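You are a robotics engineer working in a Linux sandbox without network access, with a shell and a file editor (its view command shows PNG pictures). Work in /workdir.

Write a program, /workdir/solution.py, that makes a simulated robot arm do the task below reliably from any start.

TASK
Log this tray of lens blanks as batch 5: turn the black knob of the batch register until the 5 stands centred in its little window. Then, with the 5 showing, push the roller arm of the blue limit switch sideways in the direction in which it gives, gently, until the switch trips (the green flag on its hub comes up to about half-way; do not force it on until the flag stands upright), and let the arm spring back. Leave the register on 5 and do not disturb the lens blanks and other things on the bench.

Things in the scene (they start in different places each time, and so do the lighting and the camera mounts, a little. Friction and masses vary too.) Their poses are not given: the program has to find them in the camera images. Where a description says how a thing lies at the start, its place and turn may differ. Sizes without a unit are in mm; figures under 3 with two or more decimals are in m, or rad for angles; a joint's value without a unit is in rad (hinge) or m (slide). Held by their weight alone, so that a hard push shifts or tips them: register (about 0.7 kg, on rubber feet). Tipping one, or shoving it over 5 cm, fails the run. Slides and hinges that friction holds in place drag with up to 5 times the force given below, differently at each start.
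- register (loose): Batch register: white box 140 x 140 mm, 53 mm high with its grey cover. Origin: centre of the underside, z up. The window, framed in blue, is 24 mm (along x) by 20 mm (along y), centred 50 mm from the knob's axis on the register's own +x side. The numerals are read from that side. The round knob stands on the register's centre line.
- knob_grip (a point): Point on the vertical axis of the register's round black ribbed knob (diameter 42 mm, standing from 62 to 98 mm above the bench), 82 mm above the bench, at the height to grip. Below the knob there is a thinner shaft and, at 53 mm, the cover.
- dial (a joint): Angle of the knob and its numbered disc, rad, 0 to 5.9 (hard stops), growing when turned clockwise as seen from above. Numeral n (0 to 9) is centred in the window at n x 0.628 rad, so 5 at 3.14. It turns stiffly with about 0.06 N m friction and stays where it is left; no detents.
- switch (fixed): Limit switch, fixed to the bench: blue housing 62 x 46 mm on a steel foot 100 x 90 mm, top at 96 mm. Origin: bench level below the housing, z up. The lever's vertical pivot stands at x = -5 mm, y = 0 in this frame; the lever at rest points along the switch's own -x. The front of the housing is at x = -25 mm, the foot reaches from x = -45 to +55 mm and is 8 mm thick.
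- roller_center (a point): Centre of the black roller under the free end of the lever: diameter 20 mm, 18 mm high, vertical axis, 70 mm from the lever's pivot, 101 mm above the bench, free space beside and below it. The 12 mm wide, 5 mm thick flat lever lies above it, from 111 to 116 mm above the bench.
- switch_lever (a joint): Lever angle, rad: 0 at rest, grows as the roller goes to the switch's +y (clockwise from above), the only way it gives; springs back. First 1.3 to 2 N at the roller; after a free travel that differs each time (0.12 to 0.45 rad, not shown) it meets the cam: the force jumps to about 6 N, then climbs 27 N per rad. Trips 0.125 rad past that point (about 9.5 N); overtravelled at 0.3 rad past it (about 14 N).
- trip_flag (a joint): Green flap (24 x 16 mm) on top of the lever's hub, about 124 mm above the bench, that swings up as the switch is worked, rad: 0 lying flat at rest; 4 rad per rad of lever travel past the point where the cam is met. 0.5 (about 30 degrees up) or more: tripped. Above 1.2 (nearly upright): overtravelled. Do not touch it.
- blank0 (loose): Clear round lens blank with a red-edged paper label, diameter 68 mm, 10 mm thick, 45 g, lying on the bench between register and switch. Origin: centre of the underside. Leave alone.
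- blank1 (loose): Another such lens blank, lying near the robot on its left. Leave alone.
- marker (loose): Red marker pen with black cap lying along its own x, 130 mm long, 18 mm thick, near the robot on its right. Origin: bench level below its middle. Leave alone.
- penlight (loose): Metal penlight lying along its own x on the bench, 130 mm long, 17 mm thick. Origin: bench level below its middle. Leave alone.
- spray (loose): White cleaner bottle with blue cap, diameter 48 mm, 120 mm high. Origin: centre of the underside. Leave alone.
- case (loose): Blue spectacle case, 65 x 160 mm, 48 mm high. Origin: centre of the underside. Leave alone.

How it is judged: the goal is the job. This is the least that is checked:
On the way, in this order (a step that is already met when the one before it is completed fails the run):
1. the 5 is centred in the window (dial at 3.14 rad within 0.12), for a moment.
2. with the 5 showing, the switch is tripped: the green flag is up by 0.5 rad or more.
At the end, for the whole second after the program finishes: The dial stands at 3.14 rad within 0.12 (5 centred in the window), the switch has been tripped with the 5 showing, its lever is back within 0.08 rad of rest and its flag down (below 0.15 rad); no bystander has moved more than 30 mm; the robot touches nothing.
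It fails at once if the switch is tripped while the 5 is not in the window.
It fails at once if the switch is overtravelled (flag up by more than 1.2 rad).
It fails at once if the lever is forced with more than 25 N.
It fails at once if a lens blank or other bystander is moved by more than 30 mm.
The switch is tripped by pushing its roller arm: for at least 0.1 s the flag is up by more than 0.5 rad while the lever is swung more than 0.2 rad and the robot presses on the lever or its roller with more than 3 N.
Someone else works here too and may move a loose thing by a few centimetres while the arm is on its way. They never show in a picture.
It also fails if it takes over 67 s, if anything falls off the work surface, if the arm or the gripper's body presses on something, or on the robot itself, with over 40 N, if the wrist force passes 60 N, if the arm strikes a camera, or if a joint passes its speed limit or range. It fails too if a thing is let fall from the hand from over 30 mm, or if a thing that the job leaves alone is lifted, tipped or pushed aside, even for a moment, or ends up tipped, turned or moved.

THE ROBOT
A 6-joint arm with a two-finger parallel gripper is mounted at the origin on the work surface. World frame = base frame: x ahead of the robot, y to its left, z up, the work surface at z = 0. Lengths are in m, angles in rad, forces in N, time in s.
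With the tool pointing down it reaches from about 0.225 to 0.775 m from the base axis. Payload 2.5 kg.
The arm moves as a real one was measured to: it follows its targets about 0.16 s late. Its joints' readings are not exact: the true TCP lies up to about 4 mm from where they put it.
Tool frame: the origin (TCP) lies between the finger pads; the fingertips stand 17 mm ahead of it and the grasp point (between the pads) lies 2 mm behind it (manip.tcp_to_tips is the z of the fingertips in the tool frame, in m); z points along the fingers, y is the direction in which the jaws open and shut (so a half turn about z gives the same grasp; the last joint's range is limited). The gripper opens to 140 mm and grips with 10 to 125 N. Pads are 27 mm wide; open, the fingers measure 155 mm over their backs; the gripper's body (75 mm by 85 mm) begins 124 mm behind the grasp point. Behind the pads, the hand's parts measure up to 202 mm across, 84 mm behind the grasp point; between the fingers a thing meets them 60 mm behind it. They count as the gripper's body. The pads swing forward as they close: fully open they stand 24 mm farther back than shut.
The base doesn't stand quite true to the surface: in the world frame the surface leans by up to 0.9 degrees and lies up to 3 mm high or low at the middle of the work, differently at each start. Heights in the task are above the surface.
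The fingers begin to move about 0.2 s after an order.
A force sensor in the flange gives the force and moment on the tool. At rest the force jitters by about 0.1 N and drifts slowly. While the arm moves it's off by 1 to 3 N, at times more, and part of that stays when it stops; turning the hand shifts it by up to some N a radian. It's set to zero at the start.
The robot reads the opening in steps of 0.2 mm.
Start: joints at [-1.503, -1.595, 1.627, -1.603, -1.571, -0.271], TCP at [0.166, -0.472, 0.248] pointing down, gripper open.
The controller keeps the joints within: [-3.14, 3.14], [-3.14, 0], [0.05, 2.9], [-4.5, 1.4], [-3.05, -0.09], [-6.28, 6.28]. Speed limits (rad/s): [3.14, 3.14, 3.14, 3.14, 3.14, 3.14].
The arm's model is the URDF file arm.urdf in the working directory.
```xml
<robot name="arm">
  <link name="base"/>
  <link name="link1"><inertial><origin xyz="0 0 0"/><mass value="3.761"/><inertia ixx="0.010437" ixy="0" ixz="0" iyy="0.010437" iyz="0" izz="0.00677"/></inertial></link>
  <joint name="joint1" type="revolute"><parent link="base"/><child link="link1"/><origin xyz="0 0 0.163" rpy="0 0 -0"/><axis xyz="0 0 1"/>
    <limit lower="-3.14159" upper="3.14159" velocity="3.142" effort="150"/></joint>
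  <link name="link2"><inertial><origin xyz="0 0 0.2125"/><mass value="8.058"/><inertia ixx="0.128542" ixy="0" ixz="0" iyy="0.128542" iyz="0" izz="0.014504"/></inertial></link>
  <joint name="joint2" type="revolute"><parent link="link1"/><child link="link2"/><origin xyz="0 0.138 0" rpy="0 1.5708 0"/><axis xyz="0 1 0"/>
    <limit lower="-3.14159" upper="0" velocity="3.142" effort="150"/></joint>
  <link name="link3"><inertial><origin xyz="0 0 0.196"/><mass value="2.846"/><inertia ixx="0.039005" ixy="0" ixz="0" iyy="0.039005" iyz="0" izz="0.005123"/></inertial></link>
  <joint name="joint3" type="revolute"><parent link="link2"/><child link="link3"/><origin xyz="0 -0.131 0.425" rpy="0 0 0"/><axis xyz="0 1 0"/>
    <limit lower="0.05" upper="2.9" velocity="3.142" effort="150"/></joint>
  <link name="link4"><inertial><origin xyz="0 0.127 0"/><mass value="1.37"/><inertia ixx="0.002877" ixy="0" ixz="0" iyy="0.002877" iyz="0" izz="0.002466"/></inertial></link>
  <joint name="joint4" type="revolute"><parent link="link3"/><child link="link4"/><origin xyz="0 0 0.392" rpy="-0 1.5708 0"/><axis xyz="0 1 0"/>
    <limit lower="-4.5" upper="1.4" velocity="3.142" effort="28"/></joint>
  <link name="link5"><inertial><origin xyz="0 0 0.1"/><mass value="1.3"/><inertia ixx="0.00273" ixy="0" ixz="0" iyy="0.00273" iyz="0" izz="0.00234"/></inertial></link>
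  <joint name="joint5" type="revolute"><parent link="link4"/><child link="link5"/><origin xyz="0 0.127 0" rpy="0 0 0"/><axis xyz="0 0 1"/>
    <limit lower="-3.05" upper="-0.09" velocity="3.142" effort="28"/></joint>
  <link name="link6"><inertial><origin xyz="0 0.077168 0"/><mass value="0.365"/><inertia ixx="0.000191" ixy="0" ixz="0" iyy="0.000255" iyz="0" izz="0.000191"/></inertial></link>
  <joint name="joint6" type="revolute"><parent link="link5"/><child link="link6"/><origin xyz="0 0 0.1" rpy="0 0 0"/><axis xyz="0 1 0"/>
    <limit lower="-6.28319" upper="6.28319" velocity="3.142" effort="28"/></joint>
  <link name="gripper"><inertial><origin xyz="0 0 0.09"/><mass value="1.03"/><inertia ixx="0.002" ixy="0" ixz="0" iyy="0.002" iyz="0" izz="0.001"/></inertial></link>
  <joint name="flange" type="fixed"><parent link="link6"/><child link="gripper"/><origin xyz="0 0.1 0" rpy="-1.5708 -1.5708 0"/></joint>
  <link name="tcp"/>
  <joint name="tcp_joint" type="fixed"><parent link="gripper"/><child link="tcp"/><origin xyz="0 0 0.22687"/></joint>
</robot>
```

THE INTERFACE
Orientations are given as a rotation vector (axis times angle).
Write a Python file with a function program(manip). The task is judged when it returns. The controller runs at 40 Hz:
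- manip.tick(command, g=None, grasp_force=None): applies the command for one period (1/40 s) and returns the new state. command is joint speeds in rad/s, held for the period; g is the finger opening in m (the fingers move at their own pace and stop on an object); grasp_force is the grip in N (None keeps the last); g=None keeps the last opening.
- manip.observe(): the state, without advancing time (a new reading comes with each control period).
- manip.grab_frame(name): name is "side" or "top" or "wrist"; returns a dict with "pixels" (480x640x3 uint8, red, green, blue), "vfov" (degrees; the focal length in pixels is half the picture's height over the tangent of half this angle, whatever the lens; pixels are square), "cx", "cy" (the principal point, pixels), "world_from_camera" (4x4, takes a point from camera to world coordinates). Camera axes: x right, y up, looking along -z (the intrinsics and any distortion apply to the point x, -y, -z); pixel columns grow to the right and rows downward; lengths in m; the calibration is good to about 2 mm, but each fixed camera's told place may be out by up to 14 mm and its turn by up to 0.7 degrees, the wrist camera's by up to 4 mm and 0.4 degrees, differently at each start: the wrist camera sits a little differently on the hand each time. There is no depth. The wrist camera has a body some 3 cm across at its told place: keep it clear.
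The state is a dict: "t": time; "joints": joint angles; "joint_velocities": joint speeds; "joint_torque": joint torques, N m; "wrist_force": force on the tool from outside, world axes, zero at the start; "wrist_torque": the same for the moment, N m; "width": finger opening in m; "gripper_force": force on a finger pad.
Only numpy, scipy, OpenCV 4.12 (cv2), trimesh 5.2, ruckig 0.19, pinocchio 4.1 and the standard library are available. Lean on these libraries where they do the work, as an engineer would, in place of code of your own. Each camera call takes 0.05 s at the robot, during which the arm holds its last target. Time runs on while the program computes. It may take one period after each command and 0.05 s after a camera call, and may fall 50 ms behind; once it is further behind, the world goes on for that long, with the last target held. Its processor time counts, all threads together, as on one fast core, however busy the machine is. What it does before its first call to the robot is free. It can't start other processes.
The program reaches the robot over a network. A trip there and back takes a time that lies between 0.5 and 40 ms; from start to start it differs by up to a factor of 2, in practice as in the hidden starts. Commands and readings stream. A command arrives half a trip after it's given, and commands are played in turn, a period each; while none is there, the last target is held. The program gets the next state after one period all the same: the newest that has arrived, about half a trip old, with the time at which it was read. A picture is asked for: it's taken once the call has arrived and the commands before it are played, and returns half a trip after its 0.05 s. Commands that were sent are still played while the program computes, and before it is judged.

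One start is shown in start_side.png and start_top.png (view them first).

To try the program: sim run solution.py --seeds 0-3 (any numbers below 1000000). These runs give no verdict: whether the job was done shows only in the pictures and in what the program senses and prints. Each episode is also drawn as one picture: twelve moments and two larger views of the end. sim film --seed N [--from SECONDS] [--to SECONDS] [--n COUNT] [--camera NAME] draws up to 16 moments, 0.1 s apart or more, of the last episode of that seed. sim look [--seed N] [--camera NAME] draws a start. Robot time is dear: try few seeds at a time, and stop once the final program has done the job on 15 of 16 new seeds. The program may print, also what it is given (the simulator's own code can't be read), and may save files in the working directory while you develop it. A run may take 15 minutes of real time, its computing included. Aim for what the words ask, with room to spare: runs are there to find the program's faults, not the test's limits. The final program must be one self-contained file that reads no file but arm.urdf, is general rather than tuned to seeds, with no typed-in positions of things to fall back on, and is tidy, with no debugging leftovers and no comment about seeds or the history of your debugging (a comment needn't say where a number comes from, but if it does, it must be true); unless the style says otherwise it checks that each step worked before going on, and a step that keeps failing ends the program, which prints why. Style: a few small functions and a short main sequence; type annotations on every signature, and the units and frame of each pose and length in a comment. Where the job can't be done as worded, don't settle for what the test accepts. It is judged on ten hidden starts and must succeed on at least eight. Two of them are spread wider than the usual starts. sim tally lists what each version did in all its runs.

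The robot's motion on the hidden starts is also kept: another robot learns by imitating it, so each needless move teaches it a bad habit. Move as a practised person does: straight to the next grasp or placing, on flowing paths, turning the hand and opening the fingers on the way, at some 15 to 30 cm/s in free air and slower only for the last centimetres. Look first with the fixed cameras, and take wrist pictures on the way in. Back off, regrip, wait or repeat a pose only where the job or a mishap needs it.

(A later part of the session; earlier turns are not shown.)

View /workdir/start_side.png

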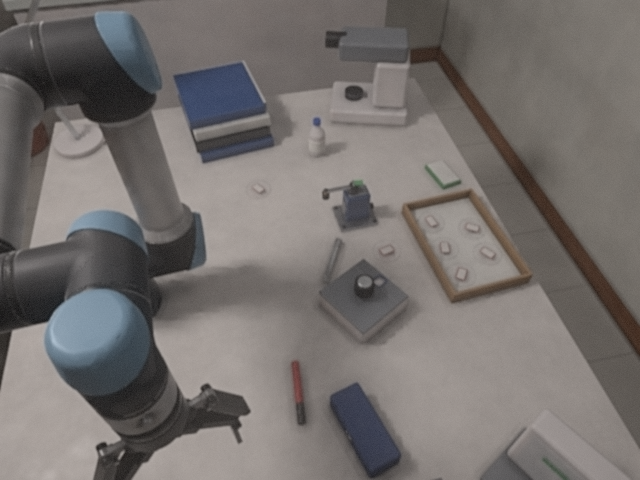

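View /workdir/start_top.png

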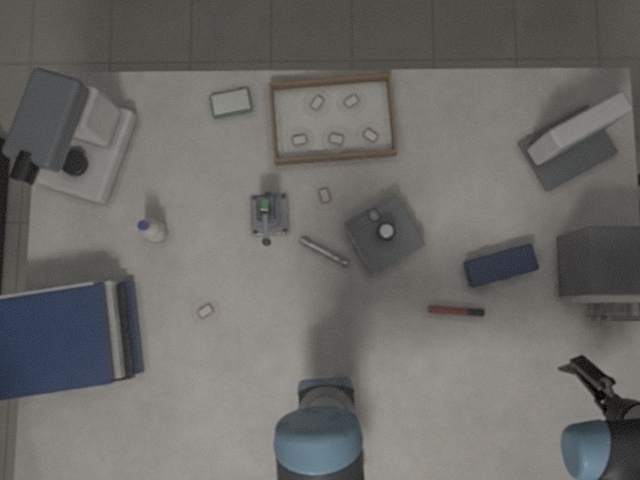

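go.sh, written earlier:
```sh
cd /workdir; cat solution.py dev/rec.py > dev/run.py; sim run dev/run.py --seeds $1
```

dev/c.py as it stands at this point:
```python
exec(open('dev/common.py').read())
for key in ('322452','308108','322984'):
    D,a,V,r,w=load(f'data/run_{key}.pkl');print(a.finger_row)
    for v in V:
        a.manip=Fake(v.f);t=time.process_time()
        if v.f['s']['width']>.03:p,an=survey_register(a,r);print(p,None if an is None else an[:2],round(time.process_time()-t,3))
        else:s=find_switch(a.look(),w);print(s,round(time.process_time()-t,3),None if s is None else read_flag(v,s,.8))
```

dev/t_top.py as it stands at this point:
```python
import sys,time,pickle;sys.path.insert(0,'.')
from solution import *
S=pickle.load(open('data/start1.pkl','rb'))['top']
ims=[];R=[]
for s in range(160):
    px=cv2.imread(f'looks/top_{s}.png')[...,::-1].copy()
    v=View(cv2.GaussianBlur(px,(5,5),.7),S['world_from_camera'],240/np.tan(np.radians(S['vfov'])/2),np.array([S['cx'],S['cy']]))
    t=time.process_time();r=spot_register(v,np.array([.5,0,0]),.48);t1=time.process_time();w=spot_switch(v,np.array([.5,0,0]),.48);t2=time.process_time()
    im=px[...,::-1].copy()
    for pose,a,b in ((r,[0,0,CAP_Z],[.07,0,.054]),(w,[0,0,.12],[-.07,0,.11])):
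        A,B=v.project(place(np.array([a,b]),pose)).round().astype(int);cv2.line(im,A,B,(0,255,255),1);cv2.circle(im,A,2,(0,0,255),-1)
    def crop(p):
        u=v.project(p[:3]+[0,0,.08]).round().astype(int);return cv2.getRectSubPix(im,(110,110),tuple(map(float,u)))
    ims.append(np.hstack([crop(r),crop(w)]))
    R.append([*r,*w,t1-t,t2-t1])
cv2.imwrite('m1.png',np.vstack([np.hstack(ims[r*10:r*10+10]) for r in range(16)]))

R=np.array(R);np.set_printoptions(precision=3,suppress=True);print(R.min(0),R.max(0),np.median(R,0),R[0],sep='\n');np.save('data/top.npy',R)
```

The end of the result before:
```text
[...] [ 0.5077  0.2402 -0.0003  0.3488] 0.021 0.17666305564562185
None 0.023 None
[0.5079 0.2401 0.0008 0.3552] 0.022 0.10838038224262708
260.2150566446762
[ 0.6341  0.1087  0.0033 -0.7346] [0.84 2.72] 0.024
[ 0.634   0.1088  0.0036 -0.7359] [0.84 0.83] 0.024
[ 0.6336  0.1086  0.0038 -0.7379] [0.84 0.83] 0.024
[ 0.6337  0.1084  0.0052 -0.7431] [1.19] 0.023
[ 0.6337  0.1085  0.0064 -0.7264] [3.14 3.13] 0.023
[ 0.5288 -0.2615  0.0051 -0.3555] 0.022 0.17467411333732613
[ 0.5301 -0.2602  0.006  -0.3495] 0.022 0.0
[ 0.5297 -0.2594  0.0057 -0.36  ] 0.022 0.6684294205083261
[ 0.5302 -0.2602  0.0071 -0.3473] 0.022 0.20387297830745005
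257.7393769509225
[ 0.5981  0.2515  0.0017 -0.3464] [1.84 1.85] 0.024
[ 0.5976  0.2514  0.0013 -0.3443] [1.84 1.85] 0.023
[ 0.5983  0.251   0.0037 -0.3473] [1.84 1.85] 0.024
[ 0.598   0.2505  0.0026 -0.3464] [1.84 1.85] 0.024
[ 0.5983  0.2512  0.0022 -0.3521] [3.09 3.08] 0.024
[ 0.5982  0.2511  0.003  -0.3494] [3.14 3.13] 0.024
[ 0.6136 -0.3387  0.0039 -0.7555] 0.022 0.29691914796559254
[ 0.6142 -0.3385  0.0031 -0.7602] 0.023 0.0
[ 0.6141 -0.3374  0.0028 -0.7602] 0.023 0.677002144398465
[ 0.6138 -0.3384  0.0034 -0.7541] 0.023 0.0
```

```bash
cd /workdir; cat > dev/c.py <<'E'
exec(open('dev/common.py').read())
F=pickle.load(open('data/start1.pkl','rb'))['top'];T=np.load('data/top_old.npy');R=[]
for s in range(160):
    v=grab(Fake(dict(F,pixels=cv2.imread(f'looks/top_{s}.png')[...,::-1].copy())),'');poses=headings(T[s][None,:3],72);ok=np.abs(wrap(poses[:,3]-T[s,3]))<.3
    pl=plate_score(v,COVER_HALF,WINDOW_Z,0,poses);rc=lambda m:rectangle(WINDOW_HALF+m,WINDOW_Z,WINDOW_X)
    b5=window_score(v,poses);b1=contrast(v,blue,rc(.0015),rc(.009),poses,1.0);w=contrast(v,light,rc(-.005),rc(.0015),poses,1.0)
    R.append([sc[ok].max()/sc[~ok].max() for sc in (pl*b5,pl*b1,pl*(b1+.3*w),pl*(b1+.01)*(w+.05),pl*(b1+w))])
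R=np.array(R);print(np.sort(R,0)[:5])
E
python dev/c.py
```

```text
[[1.     1.4713 2.0586 2.2559 1.3682]
 [1.2875 1.717  2.4268 2.8822 2.2648]
 [1.9665 1.7414 2.6195 3.1335 2.6508]
 [2.0627 1.7683 2.7581 3.882  2.6867]
 [2.3165 1.8721 2.8099 3.9744 2.6903]]
```

```bash
cd /workdir && cat solution.py
```

```bash
cd /workdir && ls dev data | head -150; cat dev/t_top.py; cat dev/go.sh; sim tally
```

```text
"""Turn the batch register to 5, then trip the limit switch and let it spring back.

The top camera gives rough places; wrist pictures taken on the way in give exact ones and read the
window. The switch's cam is found by feel, and the flag is checked with the wrist camera.

Lengths are in m, angles in rad, forces in N and times in s. A pose is (x, y, z, yaw) in the
world frame. The hand always points down; its pose is that of the TCP and its yaw is the heading
of the tool's x axis, the side on which the wrist camera sits. A thing's pose is the point at
bench level under its knob or pivot, and the heading of its own x axis.
"""
from dataclasses import dataclass
from typing import Any, Callable, Iterator

import cv2
import numpy as np
import pinocchio as pin
import ruckig
from scipy.optimize import approx_fprime

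Array = np.ndarray
Layer = Callable[[Array], Array]       # one number for each colour (..., 3) of a picture

cv2.setNumThreads(1)

PERIOD = 1 / 40
LAG = 0.2                  # s, from a command until the arm has followed it
TRIES = 3
PLAN_STEP = 0.002          # m per pixel in plan views

# Hand, tool frame, m.
PAD_HALF_WIDTH = 0.013
PAD_THICKNESS = 0.0066
OPEN_PAD_Y = 0.0708        # inner faces of the pads, fully open
OPEN_TIP_Z = -0.007        # fingertips, fully open

# Register, own frame, m.
CAP_RADIUS, CAP_Z = 0.015, 0.099                   # metal cap on the knob
COVER_HALF = np.array([0.070, 0.070])
WINDOW_X, WINDOW_Z = 0.050, 0.054
WINDOW_HALF = np.array([0.012, 0.010])
FRAME_WIDTH = 0.003
DISC_Z = 0.0485
NUMERAL_PITCH = 0.628      # rad
DIAL_GOAL, DIAL_END = 5 * NUMERAL_PITCH, 5.9       # rad
SEGMENTS = ("abcdef", "bc", "abdeg", "abcdg", "bcfg", "acdfg", "acdefg", "abc", "abcdefg", "abcdfg")
DIAL_TOLERANCE = 0.06      # rad
DIAL_STEP = 0.01           # rad, resolution of a reading
DIAL_RADII = np.arange(0.0405, 0.0596, 0.0005)

# Switch, own frame with the origin under the pivot, m.
LEVER_LENGTH, ROLLER_RADIUS, ROLLER_TOP = 0.070, 0.010, 0.110
FOOT_X, FOOT_Z, FOOT_HALF = 0.010, 0.008, np.array([0.050, 0.045])
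LID_X, LID_Z = 0.011, 0.096                        # grey lid inside the housing's blue rim
LID_HALF = np.array([0.0253, 0.0183])
FLAG_Z, HINGE_RADIUS = 0.124, 0.002                # the green flap is hinged over the pivot
FLAG_LENGTH, FLAG_HALF_WIDTH, FLAG_HALF_THICKNESS = 0.0245, 0.008, 0.001
FLAG_SKEW = -0.3           # rad, rough heading of the flap against the housing

# Motion. Heights are those of the TCP above the bench, m.
ARRIVE_Z, READ_Z, OVER_KNOB_Z, GRIP_Z = 0.235, 0.16, 0.13, 0.089
TRAVEL_Z, OVER_ROLLER_Z, PUSH_Z = 0.195, 0.15, 0.107
FREE_SPEED, NEAR_SPEED = 0.28, 0.13                # m/s
FREE_SPIN, KNOB_SPIN = 2.2, 1.5                    # rad/s
BUMP_FORCE = 10.0          # N upwards that stops a descent
KNOB_OPENING = 0.080       # m
GRIP_FORCE = 40.0          # N
HOLD_DOWN = 20.0           # N pressed down on the knob, so that the register does not turn with it
PRESS_GAIN, MAX_SINK = 1.5e-4, 0.006               # m/s per N of error; m
WINDOW_SIGHT = 0.8         # rad the hand may turn from the window with the camera still seeing it
PUSH_HEADING = -0.5        # rad, hand yaw against the switch: pad about square to the tripped lever
ROLLER_FROM_HAND = np.array([0.004, ROLLER_RADIUS + PAD_THICKNESS, 0])     # m, axes turned by hand yaw
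CLEAR_OF_ROLLER = -0.15    # rad along the roller's arc, where the fingers come down
LAST_CAM = 0.62            # rad along the arc, by which the cam must have been felt
PUSH_RATE = 0.35           # rad/s along the arc
CAM_JUMP, PUSH_LIMIT = 3.0, 10.5                   # N over the force of the lever's free travel
FLAG_GEAR = 3.2            # rad of flag per rad of arc: the switch's 4, less the give of arm and pads
FLAG_ENOUGH, FLAG_GOAL, FLAG_MOST = 0.6, 0.8, 1.0  # rad


class StepFailed(Exception):
    """A step of the job could not be done."""


# ---------------------------------------------------------------- geometry

def wrap(angle: float) -> float:
    """The same angle (rad) between -pi and pi."""
    return (angle + np.pi) % (2 * np.pi) - np.pi


def place(points: Array, pose: Array) -> Array:
    """Points (..., 3) in a thing's frame, in the frame in which its pose (..., 4) is given."""
    x, y, z = np.moveaxis(np.asarray(points, float), -1, 0)
    cos, sin = np.cos(pose[..., 3]), np.sin(pose[..., 3])
    return np.stack([cos * x - sin * y + pose[..., 0], sin * x + cos * y + pose[..., 1],
                     z + pose[..., 2]], axis=-1)


def above(pose: Array, height: float, yaw: float) -> Array:
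    """The hand's pose at a height (m) over a thing's origin."""
    return np.array([pose[0], pose[1], pose[2] + height, yaw])


def circle(radius: float, z: float, x: float = 0.0, count: int = 36) -> Array:
    """Short edges (n, 2, 3) running anticlockwise round a level circle about (x, 0, z), m."""
    angle = np.linspace(0, 2 * np.pi, count, endpoint=False)[:, None] + [-0.01, 0.01]
    return np.stack([x + radius * np.cos(angle), radius * np.sin(angle), z + 0 * angle], axis=-1)


def polyline(corners: list[tuple[float, float, float]]) -> Array:
    """Short edges (n, 2, 3) along a line through corners (m), leaving out the corners."""
    start, end = np.array(corners[:-1])[:, None], np.array(corners[1:])[:, None]
    points = start + np.linspace(0.08, 0.92, 9)[:, None] * (end - start)
    return np.stack([points[:, :-1], points[:, 1:]], axis=2).reshape(-1, 2, 3)


def rectangle(half: Array, z: float, x: float = 0.0) -> Array:
    """Short edges (n, 2, 3) running anticlockwise round a level rectangle about (x, 0, z), m."""
    signs = ((-1, -1), (1, -1), (1, 1), (-1, 1), (-1, -1))
    return polyline([(x + i * half[0], j * half[1], z) for i, j in signs])


# ---------------------------------------------------------------- pictures

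def grey(rgb: Array) -> Array:
    return (rgb[..., 0] + rgb[..., 1] + rgb[..., 2]) / 3 + 10


def light(rgb: Array) -> Array:
    return np.log(grey(rgb))


def blue(rgb: Array) -> Array:
    return (rgb[..., 2] - rgb[..., 0]) / grey(rgb)


def not_blue(rgb: Array) -> Array:
    return -blue(rgb)


def green(rgb: Array) -> Array:
    return np.maximum(rgb[..., 1] - np.maximum(rgb[..., 0], rgb[..., 2]), 0)


@dataclass
class View:
    """A lightly smoothed picture with its calibration."""
    rgb: Array
    pose: Array            # 4x4, camera to world, m
    focal: float           # pixels
    centre: Array          # pixels

    def project(self, points: Array) -> Array:
        """Pixel positions (..., 2) of world points (..., 3)."""
        local = (points - self.pose[:3, 3]) @ self.pose[:3, :3]
        return self.centre + self.focal * local[..., :2] / local[..., 2:] * [-1, 1]

    def sample(self, layer: Layer, pixels: Array) -> Array:
        """A layer's values at pixel positions (rows, columns, 2)."""
        return layer(np.float32(cv2.remap(self.rgb, np.float32(pixels), None, cv2.INTER_LINEAR,
                                          borderMode=cv2.BORDER_REPLICATE)))

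    def at(self, layer: Layer, points: Array) -> Array:
        """A layer's values at world points (rows, columns, 3)."""
        return self.sample(layer, self.project(points))


def grab(manip: Any, camera: str) -> View:
    frame = manip.grab_frame(camera)
    focal = frame["pixels"].shape[0] / 2 / np.tan(np.radians(frame["vfov"]) / 2)
    return View(cv2.GaussianBlur(frame["pixels"], (5, 5), 0.7), np.array(frame["world_from_camera"]),
                focal, np.array([frame["cx"], frame["cy"]]))


def fit_edges(view: View, layer: Layer, model: Callable[[Array], Array], guess: Array,
              reaches: tuple[int, ...]) -> tuple[Array, float]:
    """Fit a model's parameters so that its edges lie on steps in a layer of the picture.

    The model gives world edges (n, 2, 3) that have the layer's high side on their left. Each round
    searches across them as far as its reach (pixels). Also returns the share of edges that fit.
    """
    for reach in reaches:
        ends = view.project(model(guess))
        along = ends[:, 1] - ends[:, 0]
        left = along[:, ::-1] * [1, -1] / np.linalg.norm(along, axis=1, keepdims=True)
        offsets = np.arange(-reach - 1, reach + 1.1, 0.25)
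        profile = view.sample(layer, ends.mean(1)[:, None] + offsets[:, None] * left[:, None])
        found = ends.mean(1) + offsets[4 + (profile[:, 8:] - profile[:, :-8]).argmax(1), None] * left

        def misses(parameters: Array) -> Array:
            return ((view.project(model(parameters).mean(1)) - found) * left).sum(1)

        start, slopes = misses(guess), approx_fprime(guess, misses, 1e-6)
        miss = start                                       # reweighted least squares, robust to strays
        for scale in np.geomspace(reach, max(0.4, reach / 8), 8):
            weight = 1 / np.hypot(scale, miss)
            change = np.linalg.lstsq(slopes * weight[:, None], -start * weight)[0]
            miss = start + slopes @ change
        guess = guess + change
    return guess, float(np.mean(np.abs(miss) < 0.9))


def contrast(view: View, layer: Layer, high: Array, low: Array, poses: Array,
             share: float = 0.5) -> Array:
    """For each pose (n, 4): by how much a layer is higher on one outline than on another like it.

    Only the weaker share of the outline counts, so that a match on one side is worth little.
    """
    high, low = (view.at(layer, place(edges.mean(1), poses[:, None])) for edges in (high, low))
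    return np.maximum(np.sort(high - low)[:, :round(share * high.shape[1])].mean(1), 1e-3)


def plate_score(view: View, half: Array, z: float, x: float, poses: Array) -> Array:
    """For each pose (n, 4): how well the sides of a plate about (x, 0, z) show, lighter or darker."""
    outside, inside = (view.at(light, place(rectangle(half + margin, z, x).mean(1), poses[:, None]))
                       for margin in (0.005, -0.005))
    return np.abs((outside - inside).reshape(len(poses), 4, -1).mean(2)).mean(1)


def plan_peaks(view: View, layer: Layer, near: Array, reach: float, rate: Callable[[Array], Array],
               count: int) -> Array:
    """The best-rated world points (count, 3) of a layer redrawn on the level plane through near.

    The plan reaches so far (m) each way, with one pixel to each PLAN_STEP.
    """
    size = round(2 * reach / PLAN_STEP)
    corners = np.float32([[0, 0], [size, 0], [size, size], [0, size]])

    def world(cells: Array) -> Array:
        return near[:3] + np.pad(cells * PLAN_STEP - reach, ((0, 0), (0, 1)))

    homography = cv2.getPerspectiveTransform(np.float32(view.project(world(corners))), corners)
    plan = cv2.warpPerspective(view.rgb, homography, (size, size), borderMode=cv2.BORDER_REPLICATE)
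    score = rate(layer(np.float32(plan)))
    rows, columns = np.nonzero(score >= cv2.dilate(score, np.ones((9, 9), np.uint8)))
    best = np.argsort(-score[rows, columns])[:count]
    return world(np.column_stack([columns[best], rows[best]]))


def headings(spots: Array, count: int) -> Array:
    """Poses (n, 4) at every one of the spots (m, 3) with yaws all the way round."""
    yaws = np.linspace(-np.pi, np.pi, count, endpoint=False)
    return np.column_stack([np.repeat(spots, count, axis=0), np.tile(yaws, len(spots))])


# ---------------------------------------------------------------- the register in pictures

def knob_spots(view: View, near: Array, reach: float, count: int) -> Array:
    """Likely origins (count, 3) of the register: under a light cap with black all round it."""
    ring = cv2.circle(np.zeros((19, 19), np.float32), (9, 9), round(0.018 / PLAN_STEP), 1.0)
    ring /= ring.sum()

    def rate(plan: Array) -> Array:
        mean, square = cv2.filter2D(plan, -1, ring), cv2.filter2D(plan * plan, -1, ring)
        return cv2.blur(plan, (7, 7)) - mean - np.sqrt(np.abs(square - mean * mean))

    lift = np.array([0, 0, CAP_Z])
    return plan_peaks(view, light, near[:3] + lift, reach, rate, count) - lift


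def window_score(view: View, poses: Array) -> Array:
    """For each register pose (n, 4): how well the window's blue frame shows."""
    return contrast(view, blue, rectangle(WINDOW_HALF + FRAME_WIDTH / 2, WINDOW_Z, WINDOW_X),
                    rectangle(WINDOW_HALF + 3 * FRAME_WIDTH, WINDOW_Z, WINDOW_X), poses)


def spot_register(view: View, near: Array, reach: float) -> Array:
    """The register's rough pose from a distant camera: the knob first, then the square cover."""
    ring = circle(0.019, CAP_Z)
    spots = knob_spots(view, near, reach, 8)
    poses = headings(spots, 1)
    score = (contrast(view, light, circle(0.008, CAP_Z), ring, poses)
             * contrast(view, light, circle(0.045, WINDOW_Z), ring, poses))
    poses = headings(spots[[score.argmax()]], 72)
    return poses[(plate_score(view, COVER_HALF, WINDOW_Z, 0, poses) * window_score(view, poses)).argmax()]


def find_knob(view: View, near: Array) -> Array | None:
    """The register's pose with its place measured on the knob's cap; the yaw is kept."""
    cap = circle(CAP_RADIUS, CAP_Z)
    for spot in knob_spots(view, near, 0.11, 2):
        origin, share = fit_edges(view, grey, lambda shift: cap + shift, spot, (4, 2))
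        if share > 0.6 and abs(origin[2]) < 0.02:
            return np.append(origin, near[3])
    return None


def find_window(view: View, register: Array) -> Array | None:
    """The register's pose measured on the window's frame, given the place of the knob."""
    poses = headings(register[None, :3], 120)
    rough = poses[window_score(view, poses).argmax()]
    frame = rectangle(WINDOW_HALF + FRAME_WIDTH, WINDOW_Z, WINDOW_X)

    def pose(p: Array) -> Array:
        """p is the window's distance from the knob less its nominal one, and its heading."""
        return np.append(place([p[0], 0, 0], above(register, 0, p[1])), p[1])

    fit, share = fit_edges(view, blue, lambda p: place(frame, pose(p)),
                           np.array([0, rough[3]]), (4, 2))
    return pose(fit) if share > 0.8 else None


def polar_points(angles: Array) -> Array:
    """Points (radii, angles, 3) on the numbered disc, register frame, m."""
    radius, angle = np.meshgrid(DIAL_RADII, angles, indexing="ij")
    return np.stack([radius * np.cos(angle), radius * np.sin(angle), 0 * angle + DISC_Z], axis=-1)


def draw_disc(angles: Array) -> Array:
    """Ink (radii, angles), 0 to 1, of the seven-segment numerals with the dial at zero."""
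    tall, wide, stroke = 0.0071, 0.0044, 0.0009    # half sizes, m
    bars = {"a": (-tall, 0, 0, wide), "g": (0, 0, 0, wide), "d": (tall, 0, 0, wide),
            "f": (-tall / 2, -wide, tall / 2, 0), "b": (-tall / 2, wide, tall / 2, 0),
            "e": (tall / 2, -wide, tall / 2, 0), "c": (tall / 2, wide, tall / 2, 0)}
    ink = np.zeros((len(DIAL_RADII), len(angles)), np.float32)
    for numeral, names in enumerate(SEGMENTS):
        local = polar_points(angles - numeral * NUMERAL_PITCH)[..., :2] - [WINDOW_X, 0]
        for bar in (bars[name] for name in names):
< truncated lines 319-486 >
...mmand a pose for one period."""
        error = -HOLD_DOWN if self.press is None else self.press - self.force()[2]
        self.sink = float(np.clip(self.sink + PRESS_GAIN * error * PERIOD, 0, MAX_SINK))
        position = target[:3] - [0, 0, self.sink]
        rotation = pin.rpy.rpyToMatrix(np.pi, 0.0, target[3])
        joints = self.joints.copy()
        for _ in range(2):
            now = self.world_from_tool(joints)
            twist = np.append(position - now[:3, 3], pin.log3(rotation @ now[:3, :3].T))
            joints += np.linalg.solve(pin.computeFrameJacobian(
                self.model, self.data, joints, self.tcp, pin.LOCAL_WORLD_ALIGNED), twist)
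        self.state = self.manip.tick((joints - self.joints) / PERIOD, self.opening, GRIP_FORCE)
        self.joints, self.target = joints, target

    def hold(self, duration: float) -> None:
        """Keep the target for a while (s)."""
        for _ in range(round(duration / PERIOD)):
            self.step(self.target)

    def wait_for(self, condition: Callable[[], bool], patience: float) -> bool:
        """Hold still until a condition is met, for at most so long (s)."""
        for _ in range(round(patience / PERIOD)):
            if condition():
                return True
            self.step(self.target)
        return False

    def glide(self, goal: Array, speed: float = FREE_SPEED, spin: float = FREE_SPIN,
              lead: float = 0.0) -> bool:
        """Move to a pose at up to speed (m/s) and spin (rad/s).

        Returns lead seconds early, still moving, so that the next move blends in. Stops and
        returns False if the hand comes down on something.
        """
        way = np.abs(goal[:3] - self.target[:3]) + 1e-6
        self.plan.max_velocity = [*(speed * np.maximum(way / np.linalg.norm(way), 0.4)), spin]
        self.plan.target_position = goal
        descending, free = goal[2] < self.target[2] - 0.005, self.force()[2]
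        out = ruckig.OutputParameter(4)
        self.planner.reset()
        while True:
            self.planner.update(self.plan, out)
            out.pass_to_input(self.plan)
            self.step(np.array(out.new_position))
            if descending and self.force()[2] - free > BUMP_FORCE:
                self.restart(self.target)
                return False
            if out.trajectory.duration - out.time <= lead:
                return True

    def rise(self, z: float) -> None:
        """Go straight up to a world height (m)."""
        self.glide(np.array([*self.target[:2], z, self.target[3]]))

    def is_over(self, goal: Array, slope: float) -> bool:
        """Whether the way down to a pose goes sideways by less than a share of its drop."""
        way = self.target[:3] - goal[:3]
        return bool(np.hypot(way[0], way[1]) < slope * way[2])

    def restart(self, pose: Array) -> None:
        """Plan the next move from rest at a pose."""
        self.plan.current_position = pose
        self.plan.current_velocity = self.plan.current_acceleration = [0.0] * 4

    def look(self) -> View:
        """A wrist picture with the camera's corrected place."""
        view = grab(self.manip, "wrist")
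        view.pose = view.pose @ self.mount
        return view

    def calibrate_camera(self) -> None:
        """Correct the wrist camera's told place from the outline of the fully open pads."""
        view = self.look()
        view.pose = told = np.linalg.solve(self.world_from_tool(self.joints), view.pose)
        x, inner, outer = PAD_HALF_WIDTH, OPEN_PAD_Y, OPEN_PAD_Y + PAD_THICKNESS
        tip, root = OPEN_TIP_Z, OPEN_TIP_Z - 0.02
        corners = [(x, -outer, root), (x, -outer, tip), (x, -inner, tip), (-x, -inner, tip),
                   (-x, -inner, root)]
        pads = np.concatenate([polyline(corners), polyline([(a, -b, c) for a, b, c in corners[::-1]])])
        shift, share = fit_edges(view, grey, lambda p: place(pads, p), np.zeros(4), (14, 5, 2))
        if share > 0.6:
            seen_from_true = pin.SE3(pin.rpy.rpyToMatrix(0.0, 0.0, shift[3]), shift[:3]).homogeneous
            self.mount = np.linalg.solve(seen_from_true @ told, told)
        else:
            print("The pads are not clear in the wrist picture; using the camera's told place.")
        view.pose = told @ self.mount
        self.finger_row = view.project(np.array([PAD_HALF_WIDTH, 0, self.manip.tcp_to_tips]))[1]


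# ---------------------------------------------------------------- setting the register

def survey_register(arm: Arm, near: Array) -> tuple[Array | None, Array | None]:
    """From a wrist picture: the register's pose and the dial angles, each None if out of sight."""
    view = arm.look()
    register = find_knob(view, near)
    window = None if register is None else find_window(view, register)
    if window is None:
        return register, None
    register[3] += wrap(window[3] - register[3])
    lowest_row = view.project(place(rectangle(WINDOW_HALF, WINDOW_Z, WINDOW_X), window))[..., 1].max()
    return register, read_dial(view, window) if lowest_row < arm.finger_row else None


def in_sight(yaw: float, register: Array) -> float:
    """The hand yaw nearest to the given one at which the camera sees the window."""
    return float(np.clip(yaw, register[3] - WINDOW_SIGHT, register[3] + WINDOW_SIGHT))


def read_from_above(arm: Arm, register: Array, yaw: float) -> tuple[Array, Array]:
    """Head for a spot over the knob; gives the register's pose and the dial angles seen on the way."""
    arm.glide(above(register, READ_Z, yaw), lead=0.25)
    for attempt in range(1, TRIES + 1):
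        seen, angles = survey_register(arm, register)
        if angles is not None:
            return seen, angles
        register = register if seen is None else seen
        standing_back = place([-0.02 * attempt, 0, TRAVEL_Z], register)    # so the fingers hide less
        arm.glide(np.append(standing_back, register[3]))
    raise StepFailed("the wrist camera does not find the register's knob and window")


def close_on_knob(arm: Arm, pose: Array) -> bool:
    """Finish the move to the grip pose, close the fingers and press the register onto the bench."""
    arm.glide(pose, NEAR_SPEED, lead=LAG)
    arm.opening = 0.0
    arm.glide(pose, NEAR_SPEED)
    free = arm.force()[2]
    if not arm.wait_for(lambda: arm.state["gripper_force"] > GRIP_FORCE / 2
                        and 0.037 < arm.state["width"] < 0.048, 1.0):
        return False
    arm.press = free + HOLD_DOWN
    arm.wait_for(lambda: arm.force()[2] > free + HOLD_DOWN / 3, 0.5)
    return True


def release(arm: Arm) -> None:
    """Stop pressing and wait until the fingers are off the knob."""
    arm.opening, arm.press = KNOB_OPENING, None
    if not arm.wait_for(lambda: arm.state["width"] > 0.043, 1.0):
        raise StepFailed("the fingers do not open")


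def grip_knob(arm: Arm, register: Array, angles: Array, yaw: float) -> tuple[Array, Array]:
    """Come down on the knob, following it if it has been moved, and take hold.

    Gives the register's pose and the dial angles as last seen.
    """
    for _ in range(2 * TRIES):
        arm.glide(above(register, OVER_KNOB_Z, yaw), lead=0.3)
        pose, _ = survey_register(arm, register)
        if pose is None:
            register, _ = read_from_above(arm, register, in_sight(yaw, register))
            continue
        register = pose
        if not arm.is_over(above(register, GRIP_Z, yaw), 0.3):
            arm.glide(above(register, OVER_KNOB_Z, yaw), lead=0.15)
            continue
        if arm.glide(above(register, GRIP_Z, yaw), NEAR_SPEED, lead=0.1):
            pose, seen = survey_register(arm, register)
            if pose is not None and np.linalg.norm(pose[:2] - register[:2]) < 0.012:
                if close_on_knob(arm, above(pose, GRIP_Z, yaw)):
                    return pose, angles if seen is None else narrow(seen, angles)
                release(arm)
        arm.rise(register[2] + OVER_KNOB_Z)
    raise StepFailed("the knob could not be gripped")


def turn_knob(arm: Arm, register: Array, angles: Array) -> tuple[Array, Array]:
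    """Turn the gripped knob to the 5, going by the window as long as it is in sight.

    Gives the register's pose and the dial angles to be expected now.
    """
    for _ in range(2 * TRIES):
        turn = next_turn(angles)
        arm.glide(arm.target - [0, 0, 0, turn], spin=KNOB_SPIN)
        angles = angles + turn
        if abs(arm.target[3] - register[3]) > WINDOW_SIGHT + 0.2:
            break
        still_to_come = arm.pose()[3] - arm.target[3]
        pose, seen = survey_register(arm, register)
        if seen is None:
            break
        register, angles = pose, narrow(seen + still_to_come, angles)
        if shows_goal(angles, 0.04):
            break
    return register, angles


def set_register(arm: Arm, register: Array) -> None:
    """Bring the 5 to the middle of the window and check it with the knob let go."""
    arm.opening = KNOB_OPENING
    arm.glide(above(register, ARRIVE_Z, register[3]), lead=0.4)    # pictures blur less on the way down
    register, angles = read_from_above(arm, register, register[3])
    for _ in range(TRIES):
        if shows_goal(angles, DIAL_TOLERANCE):
            break
        turn = next_turn(angles)
        grip_yaw = in_sight(arm.target[3] - turn, register) + turn     # ends the turn facing the window
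        register, angles = grip_knob(arm, register, angles, grip_yaw)
        register, expected = turn_knob(arm, register, angles)
        release(arm)
        register, seen = read_from_above(arm, register, in_sight(arm.target[3], register))
        angles = narrow(seen, expected)
    if not shows_goal(angles, DIAL_TOLERANCE):
        raise StepFailed(f"the 5 is not in the window (dial at about {angles[0]:.2f} rad)")
    print(f"Register set: dial at {angles[0]:.2f} rad.")


# ---------------------------------------------------------------- tripping the switch

def beside_roller(switch: Array, lever: float, height: float = PUSH_Z) -> Array:
    """The hand's pose at which the back of the shut fingers holds the lever at an angle (rad)."""
    roller = place([-LEVER_LENGTH, 0, height], switch - [0, 0, 0, lever])
    hand = np.append(roller, switch[3] + PUSH_HEADING)
    return np.append(place(-ROLLER_FROM_HAND, hand), hand[3])


def lever_angle(switch: Array, hand: Array) -> float:
    """The lever angle (rad) that goes with a pose of the hand."""
    roller = place(ROLLER_FROM_HAND, hand)
    return wrap(switch[3] - np.arctan2(switch[1] - roller[1], switch[0] - roller[0]))


def reach_roller(arm: Arm, switch: Array) -> Array:
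    """Bring the shut fingers down beside the roller; gives the switch's pose as seen on the way."""
    arm.opening = 0.0
    for attempt in range(TRIES):
        for height in (TRAVEL_Z + 0.02 * attempt, OVER_ROLLER_Z):
            arm.glide(beside_roller(switch, CLEAR_OF_ROLLER, height), lead=0.25)
            seen = find_switch(arm.look(), switch)
            switch = switch if seen is None else seen
        if seen is None:
            continue
        if not arm.is_over(beside_roller(switch, CLEAR_OF_ROLLER), 0.15):
            arm.glide(beside_roller(switch, CLEAR_OF_ROLLER, OVER_ROLLER_Z), lead=0.15)
        if arm.glide(beside_roller(switch, CLEAR_OF_ROLLER), NEAR_SPEED):
            return switch
        arm.rise(switch[2] + TRAVEL_Z)
    raise StepFailed("the switch was not found, or the way down beside its roller is blocked")


def swing(arm: Arm, switch: Array, goal: float, rate: float) -> Iterator[float]:
    """Move along the roller's arc to an angle (rad) at a rate (rad/s).

    Yields the push on the roller (N, with the sensor's offset in it) after each period.
    """
    angle = lever_angle(switch, arm.target)
    forwards = place([0, 1, 0], np.array([0, 0, 0, arm.target[3]]))
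    while abs(goal - angle) > 1e-4:
        pace = min(rate, 2 * np.sqrt(abs(goal - angle))) * PERIOD
        angle += np.clip(goal - angle, -pace, pace)
        arm.step(beside_roller(switch, angle))
        arm.restart(arm.target)
        yield -arm.force() @ forwards


def feel_for_cam(arm: Arm, switch: Array) -> float | None:
    """Push until the force jumps; gives the push (N) that was felt during the free travel."""
    pushes: list[float] = []
    for push in swing(arm, switch, LAST_CAM, PUSH_RATE):
        pushes.append(push)
        now = np.median(pushes[-3:])
        if lever_angle(switch, arm.pose()) > 0.11 and now - np.median(pushes[-16:-6]) > CAM_JUMP:
            return float(np.median(pushes[-16:-6]))
        if now - np.median(pushes[:8]) > PUSH_LIMIT:
            break
    return None


def press_lever(arm: Arm, switch: Array) -> bool:
    """Push the roller to the cam by feel, then on until the flag is seen half-way up."""
    free_travel = feel_for_cam(arm, switch)
    if free_travel is None:
        return False
    cam = lever_angle(switch, arm.pose())
    goal = cam + FLAG_GOAL / FLAG_GEAR
    for _ in range(TRIES):
        for push in swing(arm, switch, min(goal, cam + FLAG_MOST / FLAG_GEAR), PUSH_RATE):
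            if push - free_travel > PUSH_LIMIT:
                break
        arm.hold(LAG)
        lift = read_flag(arm.look(), switch, FLAG_GOAL)
        if lift is not None and lift > FLAG_ENOUGH:
            print(f"Switch tripped: flag up by {lift:.2f} rad.")
            return True
        if lift is not None:
            goal = lever_angle(switch, arm.target) + (FLAG_GOAL - max(lift, 0.3)) / FLAG_GEAR
    return False


def let_go_of_lever(arm: Arm, switch: Array) -> None:
    """Let the spring bring the lever back with the fingers, lift the hand and check the lever."""
    for _ in swing(arm, switch, CLEAR_OF_ROLLER, 3 * PUSH_RATE):
        pass
    arm.glide(beside_roller(switch, 2 * CLEAR_OF_ROLLER, TRAVEL_Z))
    for _ in range(TRIES):
        angle = read_lever(arm.look(), switch)
        if abs(angle) < 0.08:
            print(f"Lever back at {angle:.2f} rad.")
            return
        arm.hold(LAG)
    raise StepFailed("the lever was not seen back at rest")


def trip_switch(arm: Arm, switch: Array) -> None:
    """Trip the switch, given its rough pose, and leave its lever at rest."""
    for _ in range(TRIES):
        switch = reach_roller(arm, switch)
        tripped = press_lever(arm, switch)
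        let_go_of_lever(arm, switch)
        if tripped:
            return
    raise StepFailed("the switch's cam was not felt or its flag was not seen to come up")


def program(manip: Any) -> None:
    arm = Arm(manip, pin.buildModelFromUrdf("arm.urdf"))
    overview = grab(manip, "top")
    workspace, reach = np.array([0.5, 0.0, 0.0]), 0.48     # world, m: what is searched
    register = spot_register(overview, workspace, reach)
    switch = spot_switch(overview, workspace, reach)
    arm.calibrate_camera()
    try:
        set_register(arm, register)
        trip_switch(arm, switch)
    except StepFailed as failure:
        print(f"Stopped: {failure}.")
```

```text
data:
dial0.pkl
keep_308592.pkl
keep_313503.pkl
keep_313591.pkl
keep_315862.pkl
p1_0.pkl
p1_1.pkl
run_307264.pkl
run_308108.pkl
run_308592.pkl
run_313230.pkl
run_313503.pkl
run_313591.pkl
run_315862.pkl
run_322452.pkl
run_322984.pkl
run_324552.pkl
run_334152.pkl
start0.pkl
start1.pkl
sweep.pkl
top.npy
top_old.npy

dev:
a.py
an.py
b.py
base.py
c.py
common.py
edge.py
fuzz.py
go.sh
p1.py
p2.py
probe0.py
push.py
rec.py
run.py
salv.py
shift.py
show.py
t_dial.py
t_pad.py
t_sw.py
t_top.py
t_w.py
wr.py
import sys,time,pickle;sys.path.insert(0,'.')
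from solution import *
S=pickle.load(open('data/start1.pkl','rb'))['top']
ims=[];R=[]
for s in range(160):
    px=cv2.imread(f'looks/top_{s}.png')[...,::-1].copy()
    v=View(cv2.GaussianBlur(px,(5,5),.7),S['world_from_camera'],240/np.tan(np.radians(S['vfov'])/2),np.array([S['cx'],S['cy']]))
    t=time.process_time();r=spot_register(v,np.array([.5,0,0]),.48);t1=time.process_time();w=spot_switch(v,np.array([.5,0,0]),.48);t2=time.process_time()
    im=px[...,::-1].copy()
    for pose,a,b in ((r,[0,0,CAP_Z],[.07,0,.054]),(w,[0,0,.12],[-.07,0,.11])):
        A,B=v.project(place(np.array([a,b]),pose)).round().astype(int);cv2.line(im,A,B,(0,255,255),1);cv2.circle(im,A,2,(0,0,255),-1)
    def crop(p):
        u=v.project(p[:3]+[0,0,.08]).round().astype(int);return cv2.getRectSubPix(im,(110,110),tuple(map(float,u)))
    ims.append(np.hstack([crop(r),crop(w)]))
    R.append([*r,*w,t1-t,t2-t1])
cv2.imwrite('m1.png',np.vstack([np.hstack(ims[r*10:r*10+10]) for r in range(16)]))

R=np.array(R);np.set_printoptions(precision=3,suppress=True);print(R.min(0),R.max(0),np.median(R,0),R[0],sep='\n');np.save('data/top.npy',R)cd /workdir; cat solution.py dev/rec.py > dev/run.py; sim run dev/run.py --seeds $1
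version 1, dev/probe0.py: 2 runs, on seeds 0-1; peak wrist force 0 N, highest fall 0 mm, largest shift of a thing to be left alone 0 mm
version 2, dev/run.py: 2 runs, on seeds 0-1; peak wrist force 2 N, highest fall 0 mm, largest shift of a thing to be left alone 0 mm
version 3, dev/run.py: 1 runs, on seeds 0; peak wrist force 10 N, highest fall 0 mm, largest shift of a thing to be left alone 0 mm
version 4, dev/run.py: 4 runs, on seeds 1-4; peak wrist force 13 N, highest fall 0 mm, largest shift of a thing to be left alone 0 mm
version 5, dev/run.py: 2 runs, on seeds 3-4; peak wrist force 21 N, highest fall 0 mm, largest shift of a thing to be left alone 0 mm
version 6, dev/run.py: 4 runs, on seeds 200-203; peak wrist force 21 N, highest fall 0 mm, largest shift of a thing to be left alone 0 mm
version 7, dev/run.py: 4 runs, on seeds 114,200,204-205; peak wrist force 23 N, highest fall 0 mm, largest shift of a thing to be left alone 0 mm
version 8, dev/run.py: 1 runs, on seeds 205; peak wrist force 19 N, highest fall 0 mm, largest shift of a thing to be left alone 0 mm
version 9, solution.py: 8 runs, on seeds 300-307; peak wrist force 29 N, highest fall 0 mm, largest shift of a thing to be left alone 0 mm
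The program as it stands hasn't run.
```

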